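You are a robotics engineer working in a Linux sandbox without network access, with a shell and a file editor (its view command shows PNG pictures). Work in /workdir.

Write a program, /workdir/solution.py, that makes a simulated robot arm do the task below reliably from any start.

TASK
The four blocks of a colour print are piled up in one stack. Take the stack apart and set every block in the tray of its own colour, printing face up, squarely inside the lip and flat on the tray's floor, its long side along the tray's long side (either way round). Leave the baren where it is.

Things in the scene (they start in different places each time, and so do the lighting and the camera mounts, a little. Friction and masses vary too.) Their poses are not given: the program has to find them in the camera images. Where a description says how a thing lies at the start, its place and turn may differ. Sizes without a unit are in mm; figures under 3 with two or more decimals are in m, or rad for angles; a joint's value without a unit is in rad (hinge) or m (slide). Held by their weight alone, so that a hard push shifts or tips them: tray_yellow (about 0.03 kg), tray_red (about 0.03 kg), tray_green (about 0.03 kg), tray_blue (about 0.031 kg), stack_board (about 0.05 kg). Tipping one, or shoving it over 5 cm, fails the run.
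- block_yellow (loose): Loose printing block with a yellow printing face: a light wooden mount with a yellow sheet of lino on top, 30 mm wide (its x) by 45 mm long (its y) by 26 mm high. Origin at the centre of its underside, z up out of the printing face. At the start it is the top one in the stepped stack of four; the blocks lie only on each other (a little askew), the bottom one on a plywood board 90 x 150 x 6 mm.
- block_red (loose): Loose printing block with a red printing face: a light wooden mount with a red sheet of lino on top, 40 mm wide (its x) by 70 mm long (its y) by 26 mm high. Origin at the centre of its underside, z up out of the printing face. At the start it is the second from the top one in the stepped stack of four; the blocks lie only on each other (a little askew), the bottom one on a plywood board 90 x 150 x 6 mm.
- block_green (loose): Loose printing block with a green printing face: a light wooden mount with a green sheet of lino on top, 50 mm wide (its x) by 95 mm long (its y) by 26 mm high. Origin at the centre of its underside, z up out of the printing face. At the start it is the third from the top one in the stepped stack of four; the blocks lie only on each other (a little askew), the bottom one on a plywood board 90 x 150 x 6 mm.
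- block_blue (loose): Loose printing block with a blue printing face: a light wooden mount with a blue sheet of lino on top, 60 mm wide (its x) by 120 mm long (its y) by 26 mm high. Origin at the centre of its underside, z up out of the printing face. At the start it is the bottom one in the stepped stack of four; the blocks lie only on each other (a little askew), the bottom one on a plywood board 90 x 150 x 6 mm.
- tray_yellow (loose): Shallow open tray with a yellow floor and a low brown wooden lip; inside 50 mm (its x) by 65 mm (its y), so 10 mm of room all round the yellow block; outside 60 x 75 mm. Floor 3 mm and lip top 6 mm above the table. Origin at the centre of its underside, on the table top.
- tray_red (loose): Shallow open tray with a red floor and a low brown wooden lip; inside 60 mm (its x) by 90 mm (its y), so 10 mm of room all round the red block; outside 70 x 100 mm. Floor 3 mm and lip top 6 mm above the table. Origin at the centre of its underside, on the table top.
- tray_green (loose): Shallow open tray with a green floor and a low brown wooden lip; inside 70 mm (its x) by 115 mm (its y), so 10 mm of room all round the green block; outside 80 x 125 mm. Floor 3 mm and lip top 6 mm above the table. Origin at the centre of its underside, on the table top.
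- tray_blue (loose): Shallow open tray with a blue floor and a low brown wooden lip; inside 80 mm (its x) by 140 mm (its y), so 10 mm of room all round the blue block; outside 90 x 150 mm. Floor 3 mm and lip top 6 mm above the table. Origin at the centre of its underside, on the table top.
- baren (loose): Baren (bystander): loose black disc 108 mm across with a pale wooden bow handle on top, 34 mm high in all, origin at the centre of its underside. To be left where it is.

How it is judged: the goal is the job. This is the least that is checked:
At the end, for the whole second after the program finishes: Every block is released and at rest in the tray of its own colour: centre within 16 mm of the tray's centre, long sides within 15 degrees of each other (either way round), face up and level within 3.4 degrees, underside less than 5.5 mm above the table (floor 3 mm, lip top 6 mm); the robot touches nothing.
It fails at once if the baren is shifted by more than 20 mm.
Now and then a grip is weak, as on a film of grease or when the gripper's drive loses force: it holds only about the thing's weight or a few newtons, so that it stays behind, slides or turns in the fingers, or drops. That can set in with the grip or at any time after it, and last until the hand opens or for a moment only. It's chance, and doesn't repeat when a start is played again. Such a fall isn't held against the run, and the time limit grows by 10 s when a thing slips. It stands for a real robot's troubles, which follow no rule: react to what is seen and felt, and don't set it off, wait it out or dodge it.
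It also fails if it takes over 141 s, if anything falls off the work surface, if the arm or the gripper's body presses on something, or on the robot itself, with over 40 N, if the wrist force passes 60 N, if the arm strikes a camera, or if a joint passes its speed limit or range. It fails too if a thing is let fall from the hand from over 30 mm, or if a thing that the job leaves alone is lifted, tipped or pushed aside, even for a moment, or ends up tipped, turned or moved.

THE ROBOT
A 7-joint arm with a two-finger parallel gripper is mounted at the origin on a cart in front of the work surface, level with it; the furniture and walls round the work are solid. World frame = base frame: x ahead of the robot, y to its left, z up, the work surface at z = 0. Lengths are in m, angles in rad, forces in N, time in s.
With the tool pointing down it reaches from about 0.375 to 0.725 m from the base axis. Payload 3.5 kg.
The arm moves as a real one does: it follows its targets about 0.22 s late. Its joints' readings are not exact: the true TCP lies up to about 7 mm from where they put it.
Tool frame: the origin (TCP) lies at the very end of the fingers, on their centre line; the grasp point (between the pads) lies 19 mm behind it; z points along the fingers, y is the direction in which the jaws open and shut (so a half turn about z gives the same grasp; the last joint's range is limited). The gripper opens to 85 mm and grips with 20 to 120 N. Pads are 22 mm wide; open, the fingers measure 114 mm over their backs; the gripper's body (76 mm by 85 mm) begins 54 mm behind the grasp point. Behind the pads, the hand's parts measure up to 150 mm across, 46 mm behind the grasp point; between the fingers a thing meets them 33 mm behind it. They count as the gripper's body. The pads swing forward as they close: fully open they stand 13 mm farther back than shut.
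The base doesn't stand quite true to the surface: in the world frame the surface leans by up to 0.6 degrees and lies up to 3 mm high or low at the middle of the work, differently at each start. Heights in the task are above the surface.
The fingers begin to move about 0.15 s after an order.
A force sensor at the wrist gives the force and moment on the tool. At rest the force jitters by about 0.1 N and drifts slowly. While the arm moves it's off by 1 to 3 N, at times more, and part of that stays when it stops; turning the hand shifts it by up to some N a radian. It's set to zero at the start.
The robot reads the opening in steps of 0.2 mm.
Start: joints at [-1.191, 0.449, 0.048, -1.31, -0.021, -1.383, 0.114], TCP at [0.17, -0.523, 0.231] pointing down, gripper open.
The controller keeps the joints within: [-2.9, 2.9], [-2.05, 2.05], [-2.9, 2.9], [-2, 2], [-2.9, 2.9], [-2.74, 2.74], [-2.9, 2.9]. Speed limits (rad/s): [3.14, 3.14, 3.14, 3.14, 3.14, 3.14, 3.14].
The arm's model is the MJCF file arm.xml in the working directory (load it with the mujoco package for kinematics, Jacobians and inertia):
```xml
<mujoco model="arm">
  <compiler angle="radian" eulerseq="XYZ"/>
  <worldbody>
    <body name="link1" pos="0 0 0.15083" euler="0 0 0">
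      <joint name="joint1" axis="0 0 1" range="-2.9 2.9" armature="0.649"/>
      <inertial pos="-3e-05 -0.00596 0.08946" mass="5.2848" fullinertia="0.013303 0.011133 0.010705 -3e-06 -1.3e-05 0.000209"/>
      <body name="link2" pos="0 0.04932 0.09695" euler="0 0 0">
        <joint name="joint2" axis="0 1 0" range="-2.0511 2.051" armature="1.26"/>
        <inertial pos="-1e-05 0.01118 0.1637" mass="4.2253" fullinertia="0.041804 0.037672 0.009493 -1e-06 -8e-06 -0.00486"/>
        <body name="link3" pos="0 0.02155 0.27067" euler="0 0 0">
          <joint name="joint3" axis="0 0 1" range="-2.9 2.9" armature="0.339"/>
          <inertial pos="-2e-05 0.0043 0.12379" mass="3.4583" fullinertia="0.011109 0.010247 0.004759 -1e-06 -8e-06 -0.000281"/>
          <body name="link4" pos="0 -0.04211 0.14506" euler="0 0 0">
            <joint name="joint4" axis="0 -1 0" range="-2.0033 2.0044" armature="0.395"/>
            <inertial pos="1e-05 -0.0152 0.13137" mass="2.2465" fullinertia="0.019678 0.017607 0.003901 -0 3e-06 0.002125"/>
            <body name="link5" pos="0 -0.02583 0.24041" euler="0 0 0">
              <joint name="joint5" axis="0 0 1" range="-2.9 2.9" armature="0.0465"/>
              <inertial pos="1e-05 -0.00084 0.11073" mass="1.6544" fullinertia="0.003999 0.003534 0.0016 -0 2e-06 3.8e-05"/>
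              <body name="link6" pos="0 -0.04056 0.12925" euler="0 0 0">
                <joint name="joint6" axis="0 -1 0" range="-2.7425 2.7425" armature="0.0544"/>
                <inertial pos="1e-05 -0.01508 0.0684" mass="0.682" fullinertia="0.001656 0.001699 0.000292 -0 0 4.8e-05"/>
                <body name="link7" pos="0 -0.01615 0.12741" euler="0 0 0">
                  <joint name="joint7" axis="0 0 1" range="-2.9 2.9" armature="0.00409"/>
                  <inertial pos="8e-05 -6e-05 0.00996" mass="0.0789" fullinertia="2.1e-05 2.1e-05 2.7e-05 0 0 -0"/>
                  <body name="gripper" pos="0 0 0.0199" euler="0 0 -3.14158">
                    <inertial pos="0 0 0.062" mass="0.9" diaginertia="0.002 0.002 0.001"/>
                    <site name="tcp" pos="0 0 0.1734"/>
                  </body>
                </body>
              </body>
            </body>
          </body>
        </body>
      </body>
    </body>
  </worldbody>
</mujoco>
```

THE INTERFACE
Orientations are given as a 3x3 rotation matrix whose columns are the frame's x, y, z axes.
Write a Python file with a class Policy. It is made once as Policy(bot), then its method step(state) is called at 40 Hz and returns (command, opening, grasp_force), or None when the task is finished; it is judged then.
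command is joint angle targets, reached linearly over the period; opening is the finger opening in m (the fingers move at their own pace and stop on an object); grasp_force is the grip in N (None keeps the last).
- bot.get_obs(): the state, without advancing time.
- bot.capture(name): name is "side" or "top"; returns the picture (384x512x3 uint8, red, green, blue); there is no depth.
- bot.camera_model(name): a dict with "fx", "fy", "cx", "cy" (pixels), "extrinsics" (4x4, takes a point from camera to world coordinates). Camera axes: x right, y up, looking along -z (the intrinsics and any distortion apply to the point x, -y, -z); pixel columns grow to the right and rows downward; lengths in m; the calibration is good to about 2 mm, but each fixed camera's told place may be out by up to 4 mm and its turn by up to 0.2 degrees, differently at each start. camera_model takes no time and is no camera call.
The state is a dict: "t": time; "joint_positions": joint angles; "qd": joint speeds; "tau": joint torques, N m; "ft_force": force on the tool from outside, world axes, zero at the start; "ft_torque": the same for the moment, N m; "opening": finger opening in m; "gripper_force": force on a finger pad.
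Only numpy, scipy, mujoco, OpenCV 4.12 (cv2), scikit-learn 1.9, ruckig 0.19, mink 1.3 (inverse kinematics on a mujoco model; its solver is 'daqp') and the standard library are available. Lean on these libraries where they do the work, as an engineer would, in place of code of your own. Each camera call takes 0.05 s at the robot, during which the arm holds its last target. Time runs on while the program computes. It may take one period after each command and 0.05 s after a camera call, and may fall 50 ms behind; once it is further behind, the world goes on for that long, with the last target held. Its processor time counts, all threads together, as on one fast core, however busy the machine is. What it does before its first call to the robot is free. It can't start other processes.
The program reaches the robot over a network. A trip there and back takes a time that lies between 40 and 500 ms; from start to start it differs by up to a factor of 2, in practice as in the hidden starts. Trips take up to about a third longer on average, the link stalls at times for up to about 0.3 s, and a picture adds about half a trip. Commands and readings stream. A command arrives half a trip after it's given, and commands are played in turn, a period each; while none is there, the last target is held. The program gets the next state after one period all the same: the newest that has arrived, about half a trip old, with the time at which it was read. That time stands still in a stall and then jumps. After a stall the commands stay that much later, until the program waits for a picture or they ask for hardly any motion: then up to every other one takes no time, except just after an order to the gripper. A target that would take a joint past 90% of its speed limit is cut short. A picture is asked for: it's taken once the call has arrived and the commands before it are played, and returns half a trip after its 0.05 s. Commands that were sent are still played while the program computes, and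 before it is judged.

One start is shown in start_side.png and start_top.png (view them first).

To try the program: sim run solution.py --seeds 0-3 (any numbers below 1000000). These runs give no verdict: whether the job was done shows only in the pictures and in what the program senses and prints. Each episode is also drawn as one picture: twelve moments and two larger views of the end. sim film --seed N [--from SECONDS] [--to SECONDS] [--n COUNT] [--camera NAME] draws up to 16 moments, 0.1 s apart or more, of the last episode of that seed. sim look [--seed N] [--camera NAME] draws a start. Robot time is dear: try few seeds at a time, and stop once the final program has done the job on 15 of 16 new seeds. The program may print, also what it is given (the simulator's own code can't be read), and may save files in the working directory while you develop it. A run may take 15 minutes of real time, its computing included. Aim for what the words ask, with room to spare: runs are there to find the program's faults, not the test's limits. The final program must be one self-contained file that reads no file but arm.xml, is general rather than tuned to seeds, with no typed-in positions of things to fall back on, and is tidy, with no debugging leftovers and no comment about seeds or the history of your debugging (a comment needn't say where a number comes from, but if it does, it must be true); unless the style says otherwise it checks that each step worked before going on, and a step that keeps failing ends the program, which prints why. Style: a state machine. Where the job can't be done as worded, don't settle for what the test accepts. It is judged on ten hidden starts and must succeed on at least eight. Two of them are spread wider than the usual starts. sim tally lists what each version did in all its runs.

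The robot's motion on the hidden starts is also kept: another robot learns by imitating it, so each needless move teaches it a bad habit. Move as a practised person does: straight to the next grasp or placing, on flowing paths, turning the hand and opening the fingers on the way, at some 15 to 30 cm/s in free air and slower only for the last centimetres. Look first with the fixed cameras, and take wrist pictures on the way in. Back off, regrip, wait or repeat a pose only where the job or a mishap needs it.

View /workdir/start_side.png

View /workdir/start_top.png

```bash
cd /workdir; ls -la; cat arm.xml | head -5; sim --help; sim run --help; sim look --help; nproc
```

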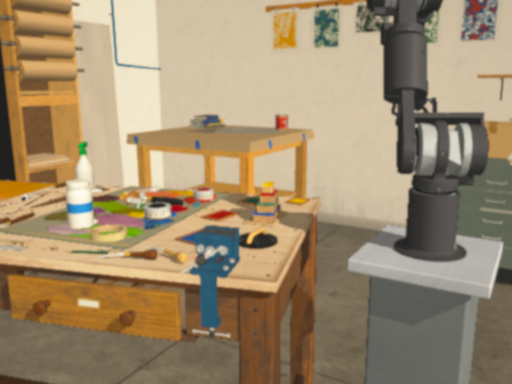

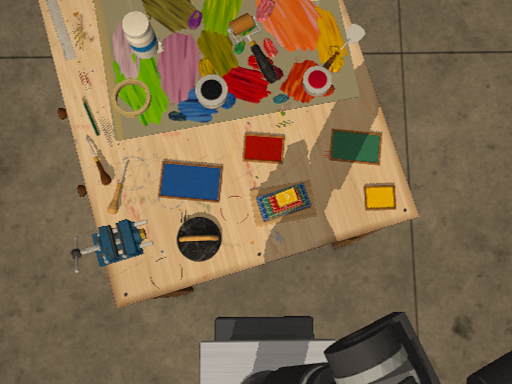

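```text
total 528
drwxr-xr-x  3 agent agent   4096 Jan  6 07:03 .
drwxr-xr-x 23 root  root    4096 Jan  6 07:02 ..
-rw-r--r--  1 agent agent   2422 Jan  1  1970 arm.xml
drwxr-xr-x  2 agent agent   4096 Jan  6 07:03 pics
-rw-r--r--  1 agent agent 219752 Jan  1  1970 start_side.png
-rw-r--r--  1 agent agent 301453 Jan  1  1970 start_top.png
<mujoco model="arm">
  <compiler angle="radian" eulerseq="XYZ"/>
  <worldbody>
    <body name="link1" pos="0 0 0.15083" euler="0 0 0">
      <joint name="joint1" axis="0 0 1" range="-2.9 2.9" armature="0.649"/>
usage: sim [-h] {run,look,film,tally} ...

positional arguments:
  {run,look,film,tally}

options:
  -h, --help            show this help message and exit
usage: sim run [-h] [--seeds SEEDS] [--film] program

positional arguments:
  program

options:
  -h, --help     show this help message and exit
  --seeds SEEDS
  --film
usage: sim look [-h] [--seed SEED] [--camera CAMERA]

options:
  -h, --help       show this help message and exit
  --seed SEED
  --camera CAMERA
4
```

```bash
cd /workdir; mkdir -p data; cat > grab.py <<'E'
import numpy as np, pickle, time, os
class Policy:
    def __init__(s,bot):
        d={}
        d['obs']=bot.get_obs()
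        for n in ('top','side'):
            d[n]=bot.capture(n); d[n+'_m']=bot.camera_model(n); print(n,d[n+'_m'], bot.get_obs()['t'])
        d['top2']=bot.capture('top')
        print(d['obs'])
        k=len(os.listdir('data'))
        pickle.dump(d,open(f'data/g{k:02d}.pkl','wb'))
    def step(s,st): return None
E
sim run grab.py --seeds 0-1; ls data pics; sim look --seed 2; sim look --seed 3 --camera top; ls pics
```

```text
seed 0: ran (1.71 s)
  peaks (forces smoothed over 0.04 s; joint_speed as a share of its limit): {'wrist_N': 0.04, 'joint_speed': 0.0}
  printed:
    top {'fx': 568.7977473306142, 'fy': 568.7977473306142, 'cx': 255.95042218937604, 'cy': 194.29846141843208, 'extrinsics': array([[ 0.00400288,  0.98213117, -0.1881551 ,  0.26099987],
           [-0.99998749,  0.00336683, -0.00369997,  0.0208898 ],
           [-0.00300037,  0.18816755,  0.98213236,  1.37178829],
           [ 0.        ,  0.        ,  0.        ,  1.        ]])} 0.1083
    side {'fx': 479.93082604255744, 'fy': 479.93082604255744, 'cx': 255.76384562836316, 'cy': 187.8741609704241, 'extrinsics': array([[-0.85252819,  0.0926678 , -0.51440098, -0.23798737],
           [-0.52233838, -0.18668938,  0.83205149,  1.17431651],
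           [-0.01892882,  0.97803873,  0.20756191,  0.37428213],
           [ 0.        ,  0.        ,  0.        ,  1.        ]])} 0.2333
    {'t': 0.0, 'joint_positions': array([-1.18861488,  0.44894269,  0.05045631, -1.30997627, -0.01755603,
           -1.38302741,  0.11443306]), 'qd': array([-0.00303786, -0.00131566, -0.00233392,  0.00045047,  0.00095785,
            0.00326569,  0.00039282]), 'tau': array([-9.47629076e-02, -3.99043440e+01, -2.16465777e+00,  1.77056903e+01,
           -1.25173302e+00, -1.05244590e-01,  1.39301753e-02]), 'ft_force': array([0., 0., 0.]), 'ft_torque': array([-0.00376118, -0.00243287, -0.00565742]), 'gripper_force': 0.0, 'opening': 0.085306}
seed 1: ran (1.74 s)
  peaks (forces smoothed over 0.04 s; joint_speed as a share of its limit): {'wrist_N': 0.02, 'joint_speed': 0.0}
  printed:
    top {'fx': 568.7977473306142, 'fy': 568.7977473306142, 'cx': 255.95042218937604, 'cy': 194.29846141843208, 'extrinsics': array([[-0.0190928 ,  0.98760009, -0.1558253 ,  0.27433116],
           [-0.99980192, -0.01798314,  0.00852791,  0.01782788],
           [ 0.00561994,  0.15595725,  0.98774782,  1.36786714],
           [ 0.        ,  0.        ,  0.        ,  1.        ]])} 0.1167
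    side {'fx': 479.93082604255744, 'fy': 479.93082604255744, 'cx': 255.76384562836316, 'cy': 187.8741609704241, 'extrinsics': array([[-8.60919675e-01,  1.15595566e-01, -4.95434131e-01,
            -2.17287792e-01],
           [-5.08740049e-01, -1.97407386e-01,  8.37982032e-01,
             1.18179504e+00],
           [-9.35349317e-04,  9.73482403e-01,  2.28759997e-01,
             3.93124462e-01],
           [ 0.00000000e+00,  0.00000000e+00,  0.00000000e+00,
             1.00000000e+00]])} 0.2667
    {'t': 0.0, 'joint_positions': array([-1.19260073,  0.45127628,  0.0504674 , -1.31236776, -0.01758565,
           -1.38210284,  0.11434321]), 'qd': array([-0.00216051, -0.00034385,  0.00277147,  0.00126022,  0.00135611,
            0.00230365,  0.00108213]), 'tau': array([ 2.44781726e-01, -3.23611817e+01, -2.06604904e+00,  1.40218427e+01,
           -1.20304427e+00,  3.20193214e-04,  1.46294660e-02]), 'ft_force': array([0., 0., 0.]), 'ft_torque': array([ 0.0055828 , -0.01277318,  0.00377908]), 'gripper_force': 0.0, 'opening': 0.085306}
2 run
data:
g00.pkl
g01.pkl

pics:
picture: /workdir/pics/look_1.png
picture: /workdir/pics/look_2.png
look_1.png
look_2.png
```

```bash
cd /workdir; cat > v.py <<'E'
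import pickle,cv2,numpy as np
o=[]
for k in (0,1):
    d=pickle.load(open(f'data/g{k:02d}.pkl','rb'))
    o.append(np.hstack([cv2.resize(d['top'][90:290,130:450],None,fx=3,fy=3,interpolation=cv2.INTER_CUBIC),cv2.resize(d['side'][150:270,170:330],None,fx=5,fy=5,interpolation=cv2.INTER_CUBIC)]))
    print(np.std(d['top'].astype(float)-d['top2']))
cv2.imwrite('pics/v.png',np.vstack(o)[...,::-1])
E
python3 v.py
```

View /workdir/pics/v.png

View /workdir/pics/look_1.png

View /workdir/pics/look_2.png

```text
1.8955023919775145
1.8300664690157091
```

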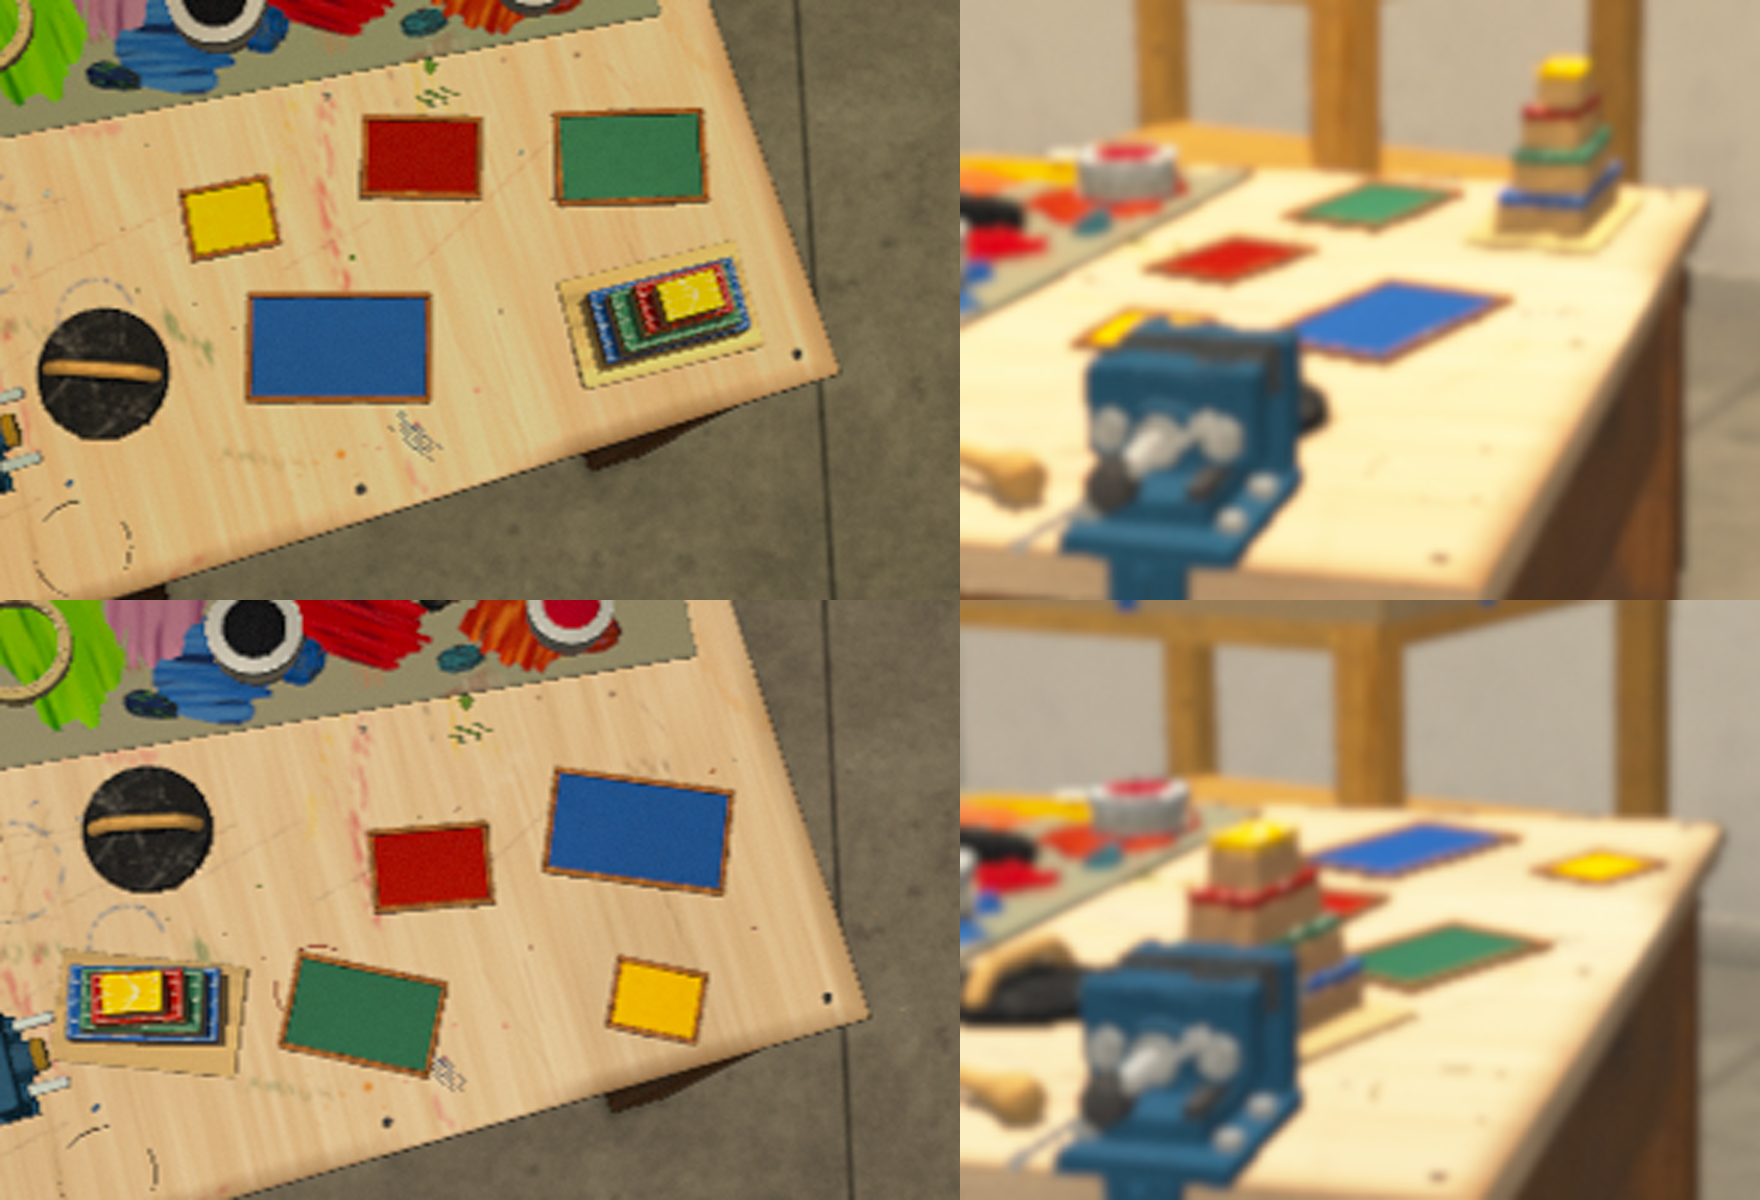

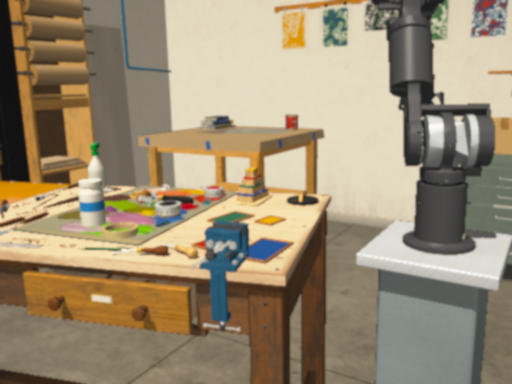

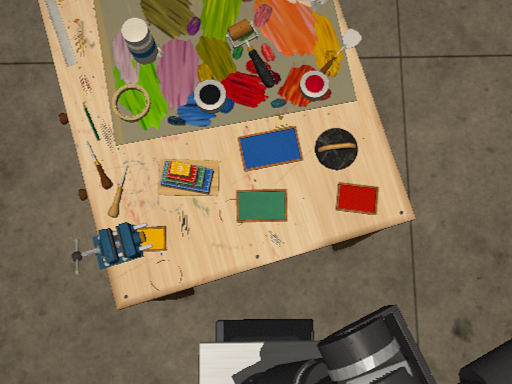

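```bash
cd /workdir; sim run grab.py --seeds 2-25 | grep -E "^seed|^ *side.*[0-9]$" | head -40; ls data; cat > v.py <<'E'
import pickle,cv2,numpy as np,glob
fs=sorted(glob.glob('data/g*.pkl'))
o=[cv2.resize(pickle.load(open(f,'rb'))['top'][90:300,70:450],None,fx=1.3,fy=1.3,interpolation=cv2.INTER_CUBIC) for f in fs]
for i,x in enumerate(o): cv2.putText(x,str(i),(5,260),0,1,(255,255,255),2)
while len(o)%4:o.append(o[0]*0)
cv2.imwrite('pics/v.png',np.vstack([np.hstack(o[i:i+4]) for i in range(0,len(o),4)])[...,::-1])
E
python3 v.py
```

View /workdir/pics/v.png

```text
seed 2: ran (1.81 s)
seed 3: ran (1.76 s)
seed 4: ran (1.79 s)
seed 5: ran (1.82 s)
seed 6: ran (1.81 s, 0.07 s of it while the program computed)
seed 7: ran (1.7 s)
seed 8: ran (1.8 s, 0.06 s of it while the program computed)
seed 9: ran (1.76 s)
seed 10: ran (1.67 s)
seed 11: ran (1.7 s)
seed 12: ran (1.75 s)
seed 13: ran (1.72 s)
seed 14: ran (1.82 s)
seed 15: ran (1.77 s)
seed 16: ran (1.76 s)
seed 17: ran (1.77 s)
seed 18: ran (1.67 s)
seed 19: ran (1.95 s, 0.06 s of it while the program computed)
seed 20: ran (1.87 s, 0.12 s of it while the program computed)
seed 21: ran (1.76 s)
seed 22: ran (2.03 s, 0.2 s of it while the program computed)
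seed 23: ran (1.82 s)
seed 24: ran (1.67 s)
seed 25: ran (1.82 s)
g00.pkl
g01.pkl
g02.pkl
g03.pkl
g04.pkl
g05.pkl
g06.pkl
g07.pkl
g08.pkl
g09.pkl
g10.pkl
g11.pkl
g12.pkl
g13.pkl
g14.pkl
g15.pkl
g16.pkl
g17.pkl
g18.pkl
g19.pkl
g20.pkl
g21.pkl
g22.pkl
g23.pkl
g24.pkl
g25.pkl
```

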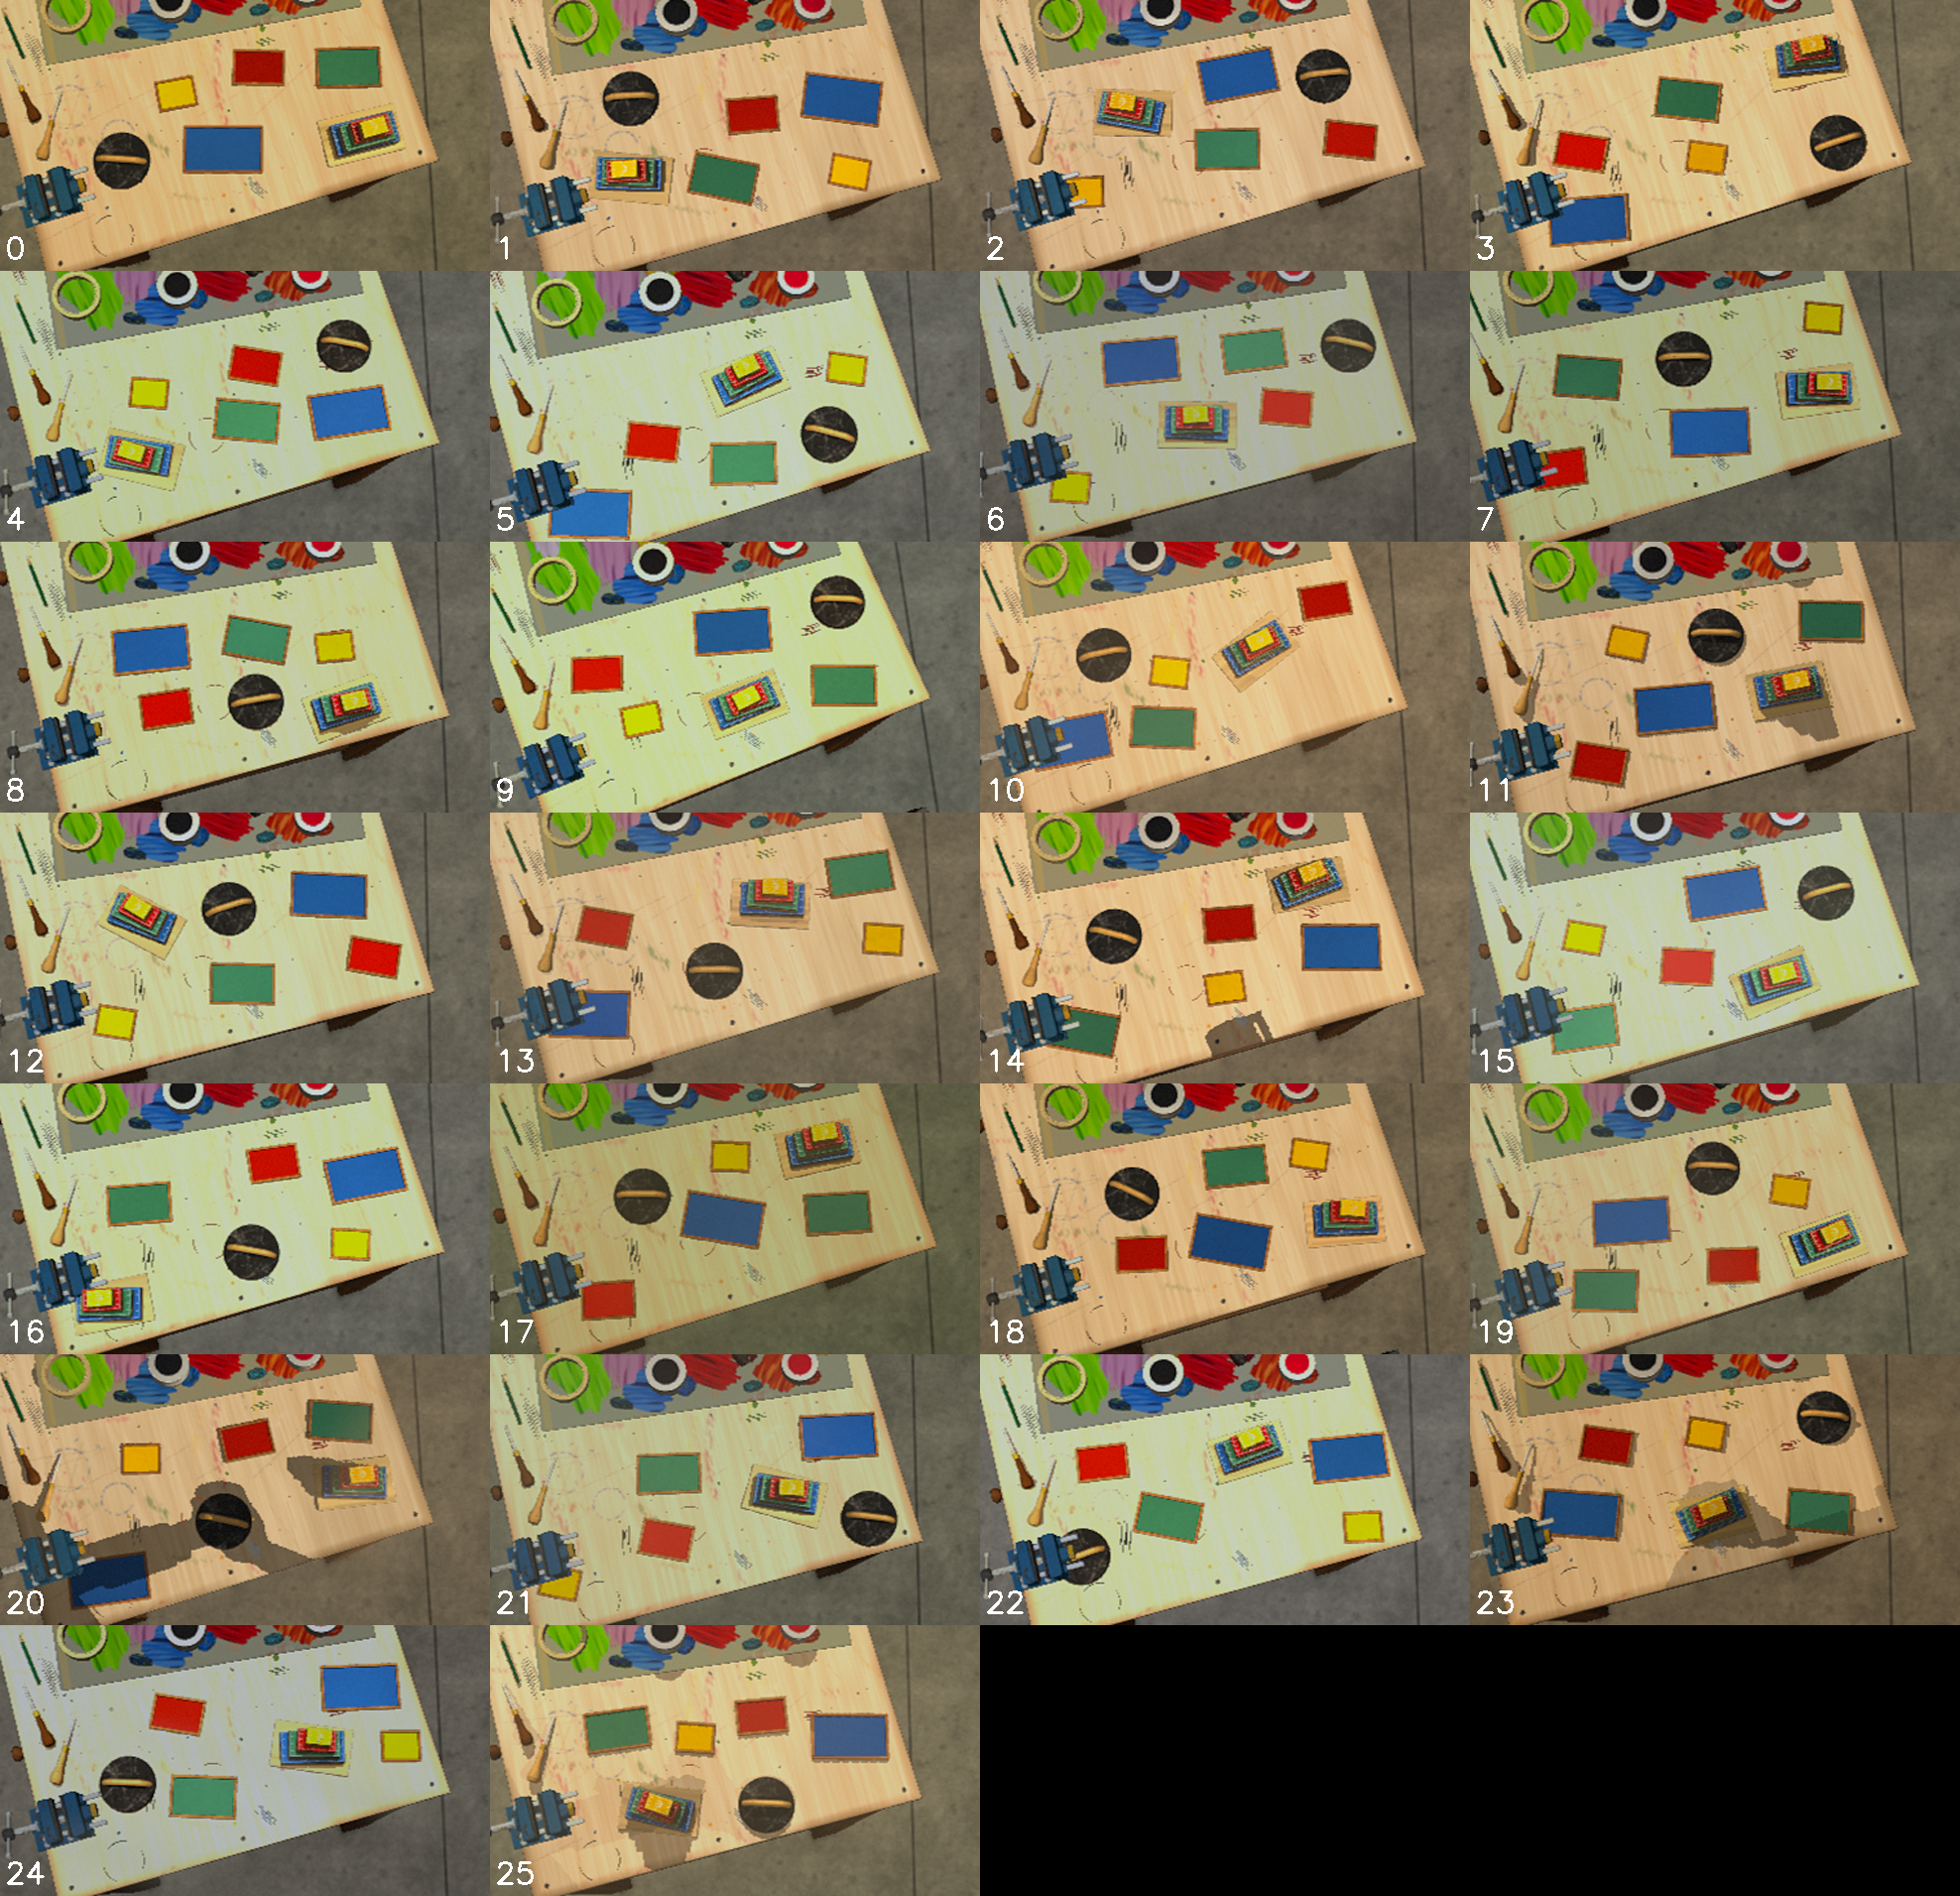

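```bash
cd /workdir; cat > v.py <<'E'
import pickle,cv2,numpy as np,glob
o=[]
for k in (2,10,13,14,16,21,22,7):
    d=pickle.load(open(f'data/g{k:02d}.pkl','rb'))
    o.append(np.hstack([cv2.resize(d['top'][205:305,85:205],None,fx=4,fy=4,interpolation=cv2.INTER_CUBIC),cv2.resize(d['side'][195:295,175:295],None,fx=4,fy=4,interpolation=cv2.INTER_CUBIC)]))
cv2.imwrite('pics/v.png',np.vstack([np.hstack(o[i:i+2]) for i in range(0,len(o),2)])[...,::-1])
E
python3 v.py
```

View /workdir/pics/v.png

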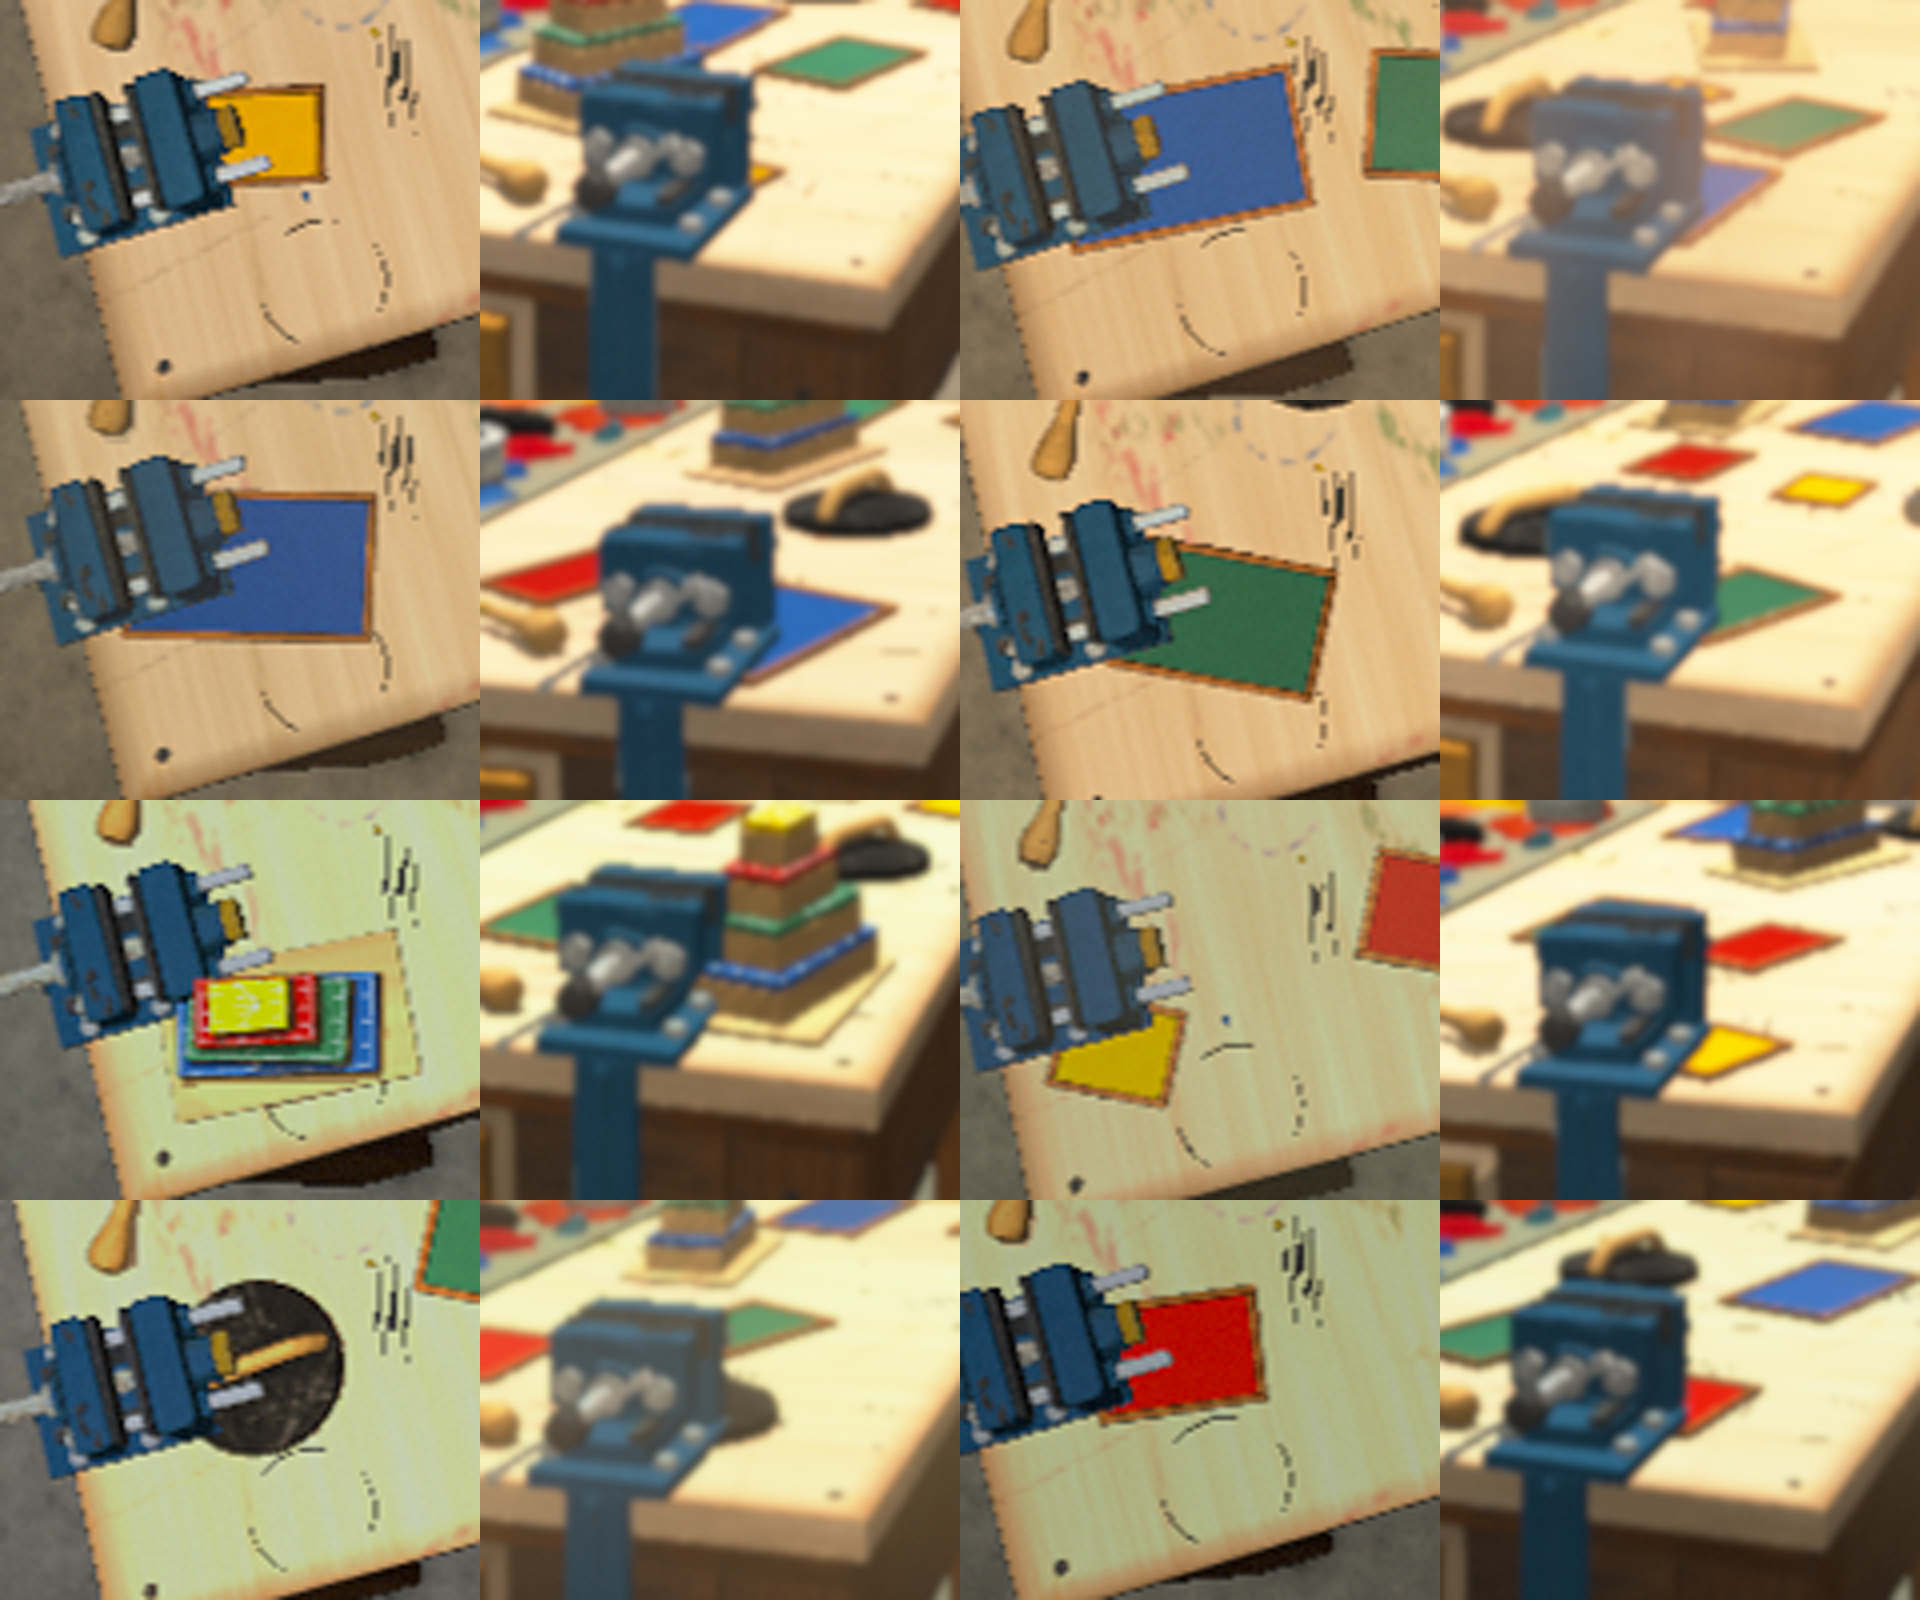

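```bash
cd /workdir; cat > v.py <<'E'
import pickle,cv2,numpy as np,glob
o=[]
for k,(u,v) in {0:(350,195),20:(345,190),23:(257,215),25:(205,235),17:(330,138),10:(287,175),9:(265,218),3:(335,133)}.items():
    d=pickle.load(open(f'data/g{k:02d}.pkl','rb'))
    o.append(cv2.resize(d['top'][v-32:v+32,u-40:u+40],None,fx=6,fy=6,interpolation=cv2.INTER_NEAREST))
cv2.imwrite('pics/v.png',np.vstack([np.hstack(o[i:i+4]) for i in range(0,len(o),4)])[...,::-1])
import matplotlib; matplotlib.use('Agg'); import matplotlib.pyplot as P
f,a=P.subplots(3,4,figsize=(20,14))
for ax,k in zip(a.flat,(0,2,4,6,9,10,15,17,20,23,24,25)):
    im=pickle.load(open(f'data/g{k:02d}.pkl','rb'))['top'][135:295,90:400]
    h=cv2.cvtColor(im.astype(np.float32)/255,cv2.COLOR_RGB2HSV).reshape(-1,3)
    ax.scatter((h[:,0]+30)%360-30,h[:,1],c=im.reshape(-1,3)/255,s=2);ax.set_title(k);ax.set_xlim(-30,250);ax.grid()
P.tight_layout();P.savefig('pics/w.png')
E
python3 v.py
```

View /workdir/pics/v.png

View /workdir/pics/w.png

```text
Traceback (most recent call last):
  File "/workdir/v.py", line 7, in <module>
    import matplotlib; matplotlib.use('Agg'); import matplotlib.pyplot as P
    ^^^^^^^^^^^^^^^^^
ModuleNotFoundError: No module named 'matplotlib'
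```

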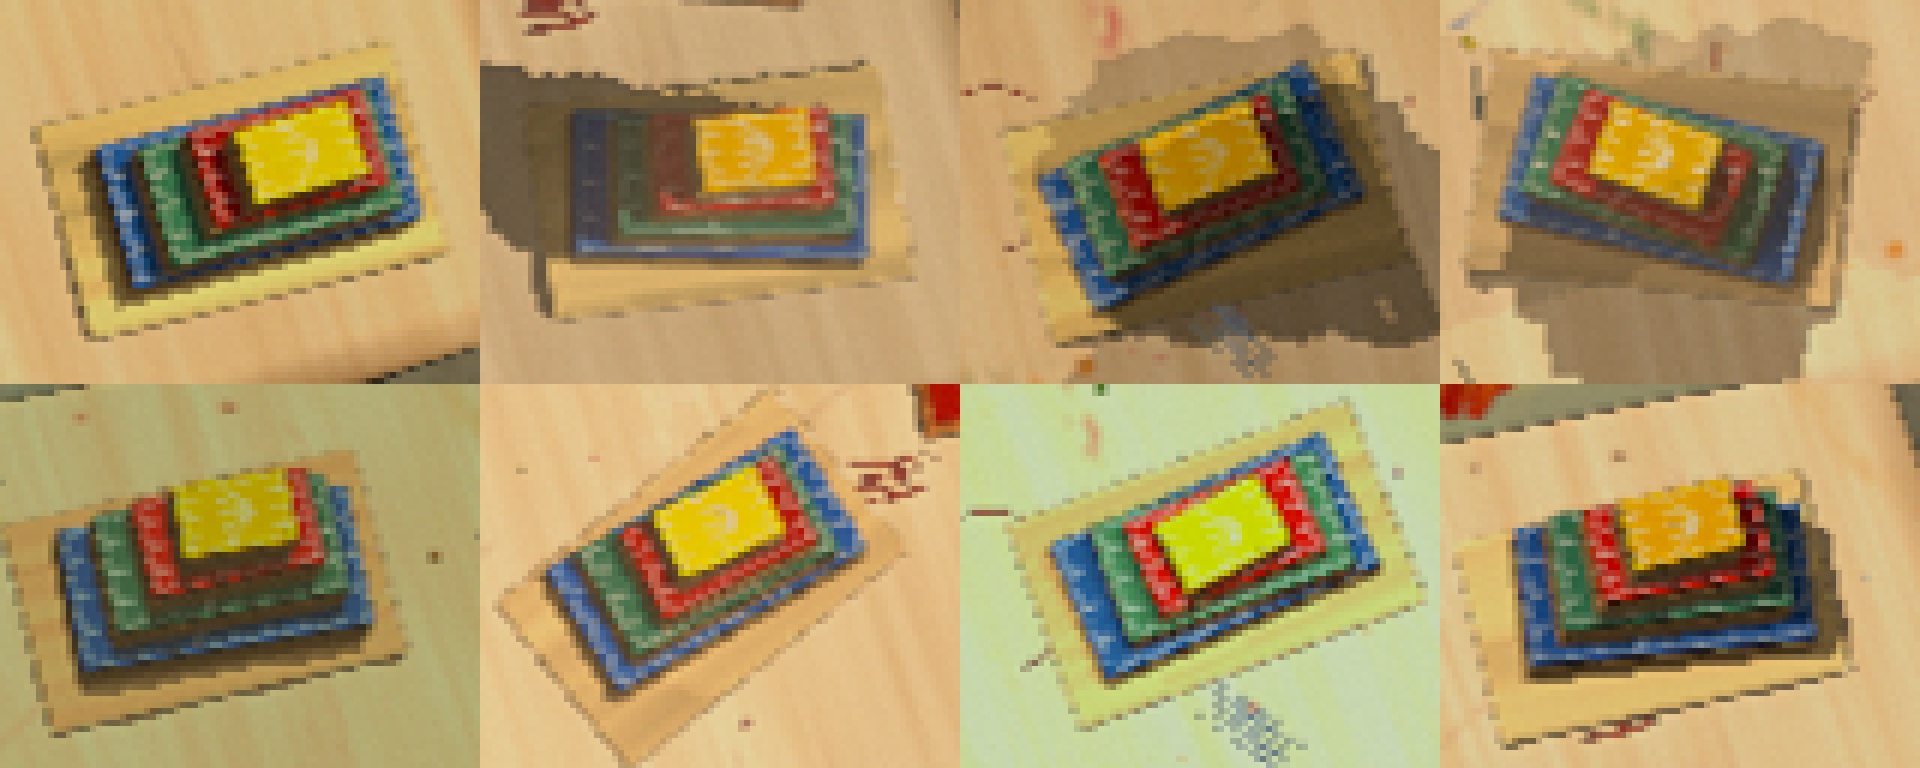

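```text
The path /workdir/pics/w.png does not exist. Please provide a valid path.
```

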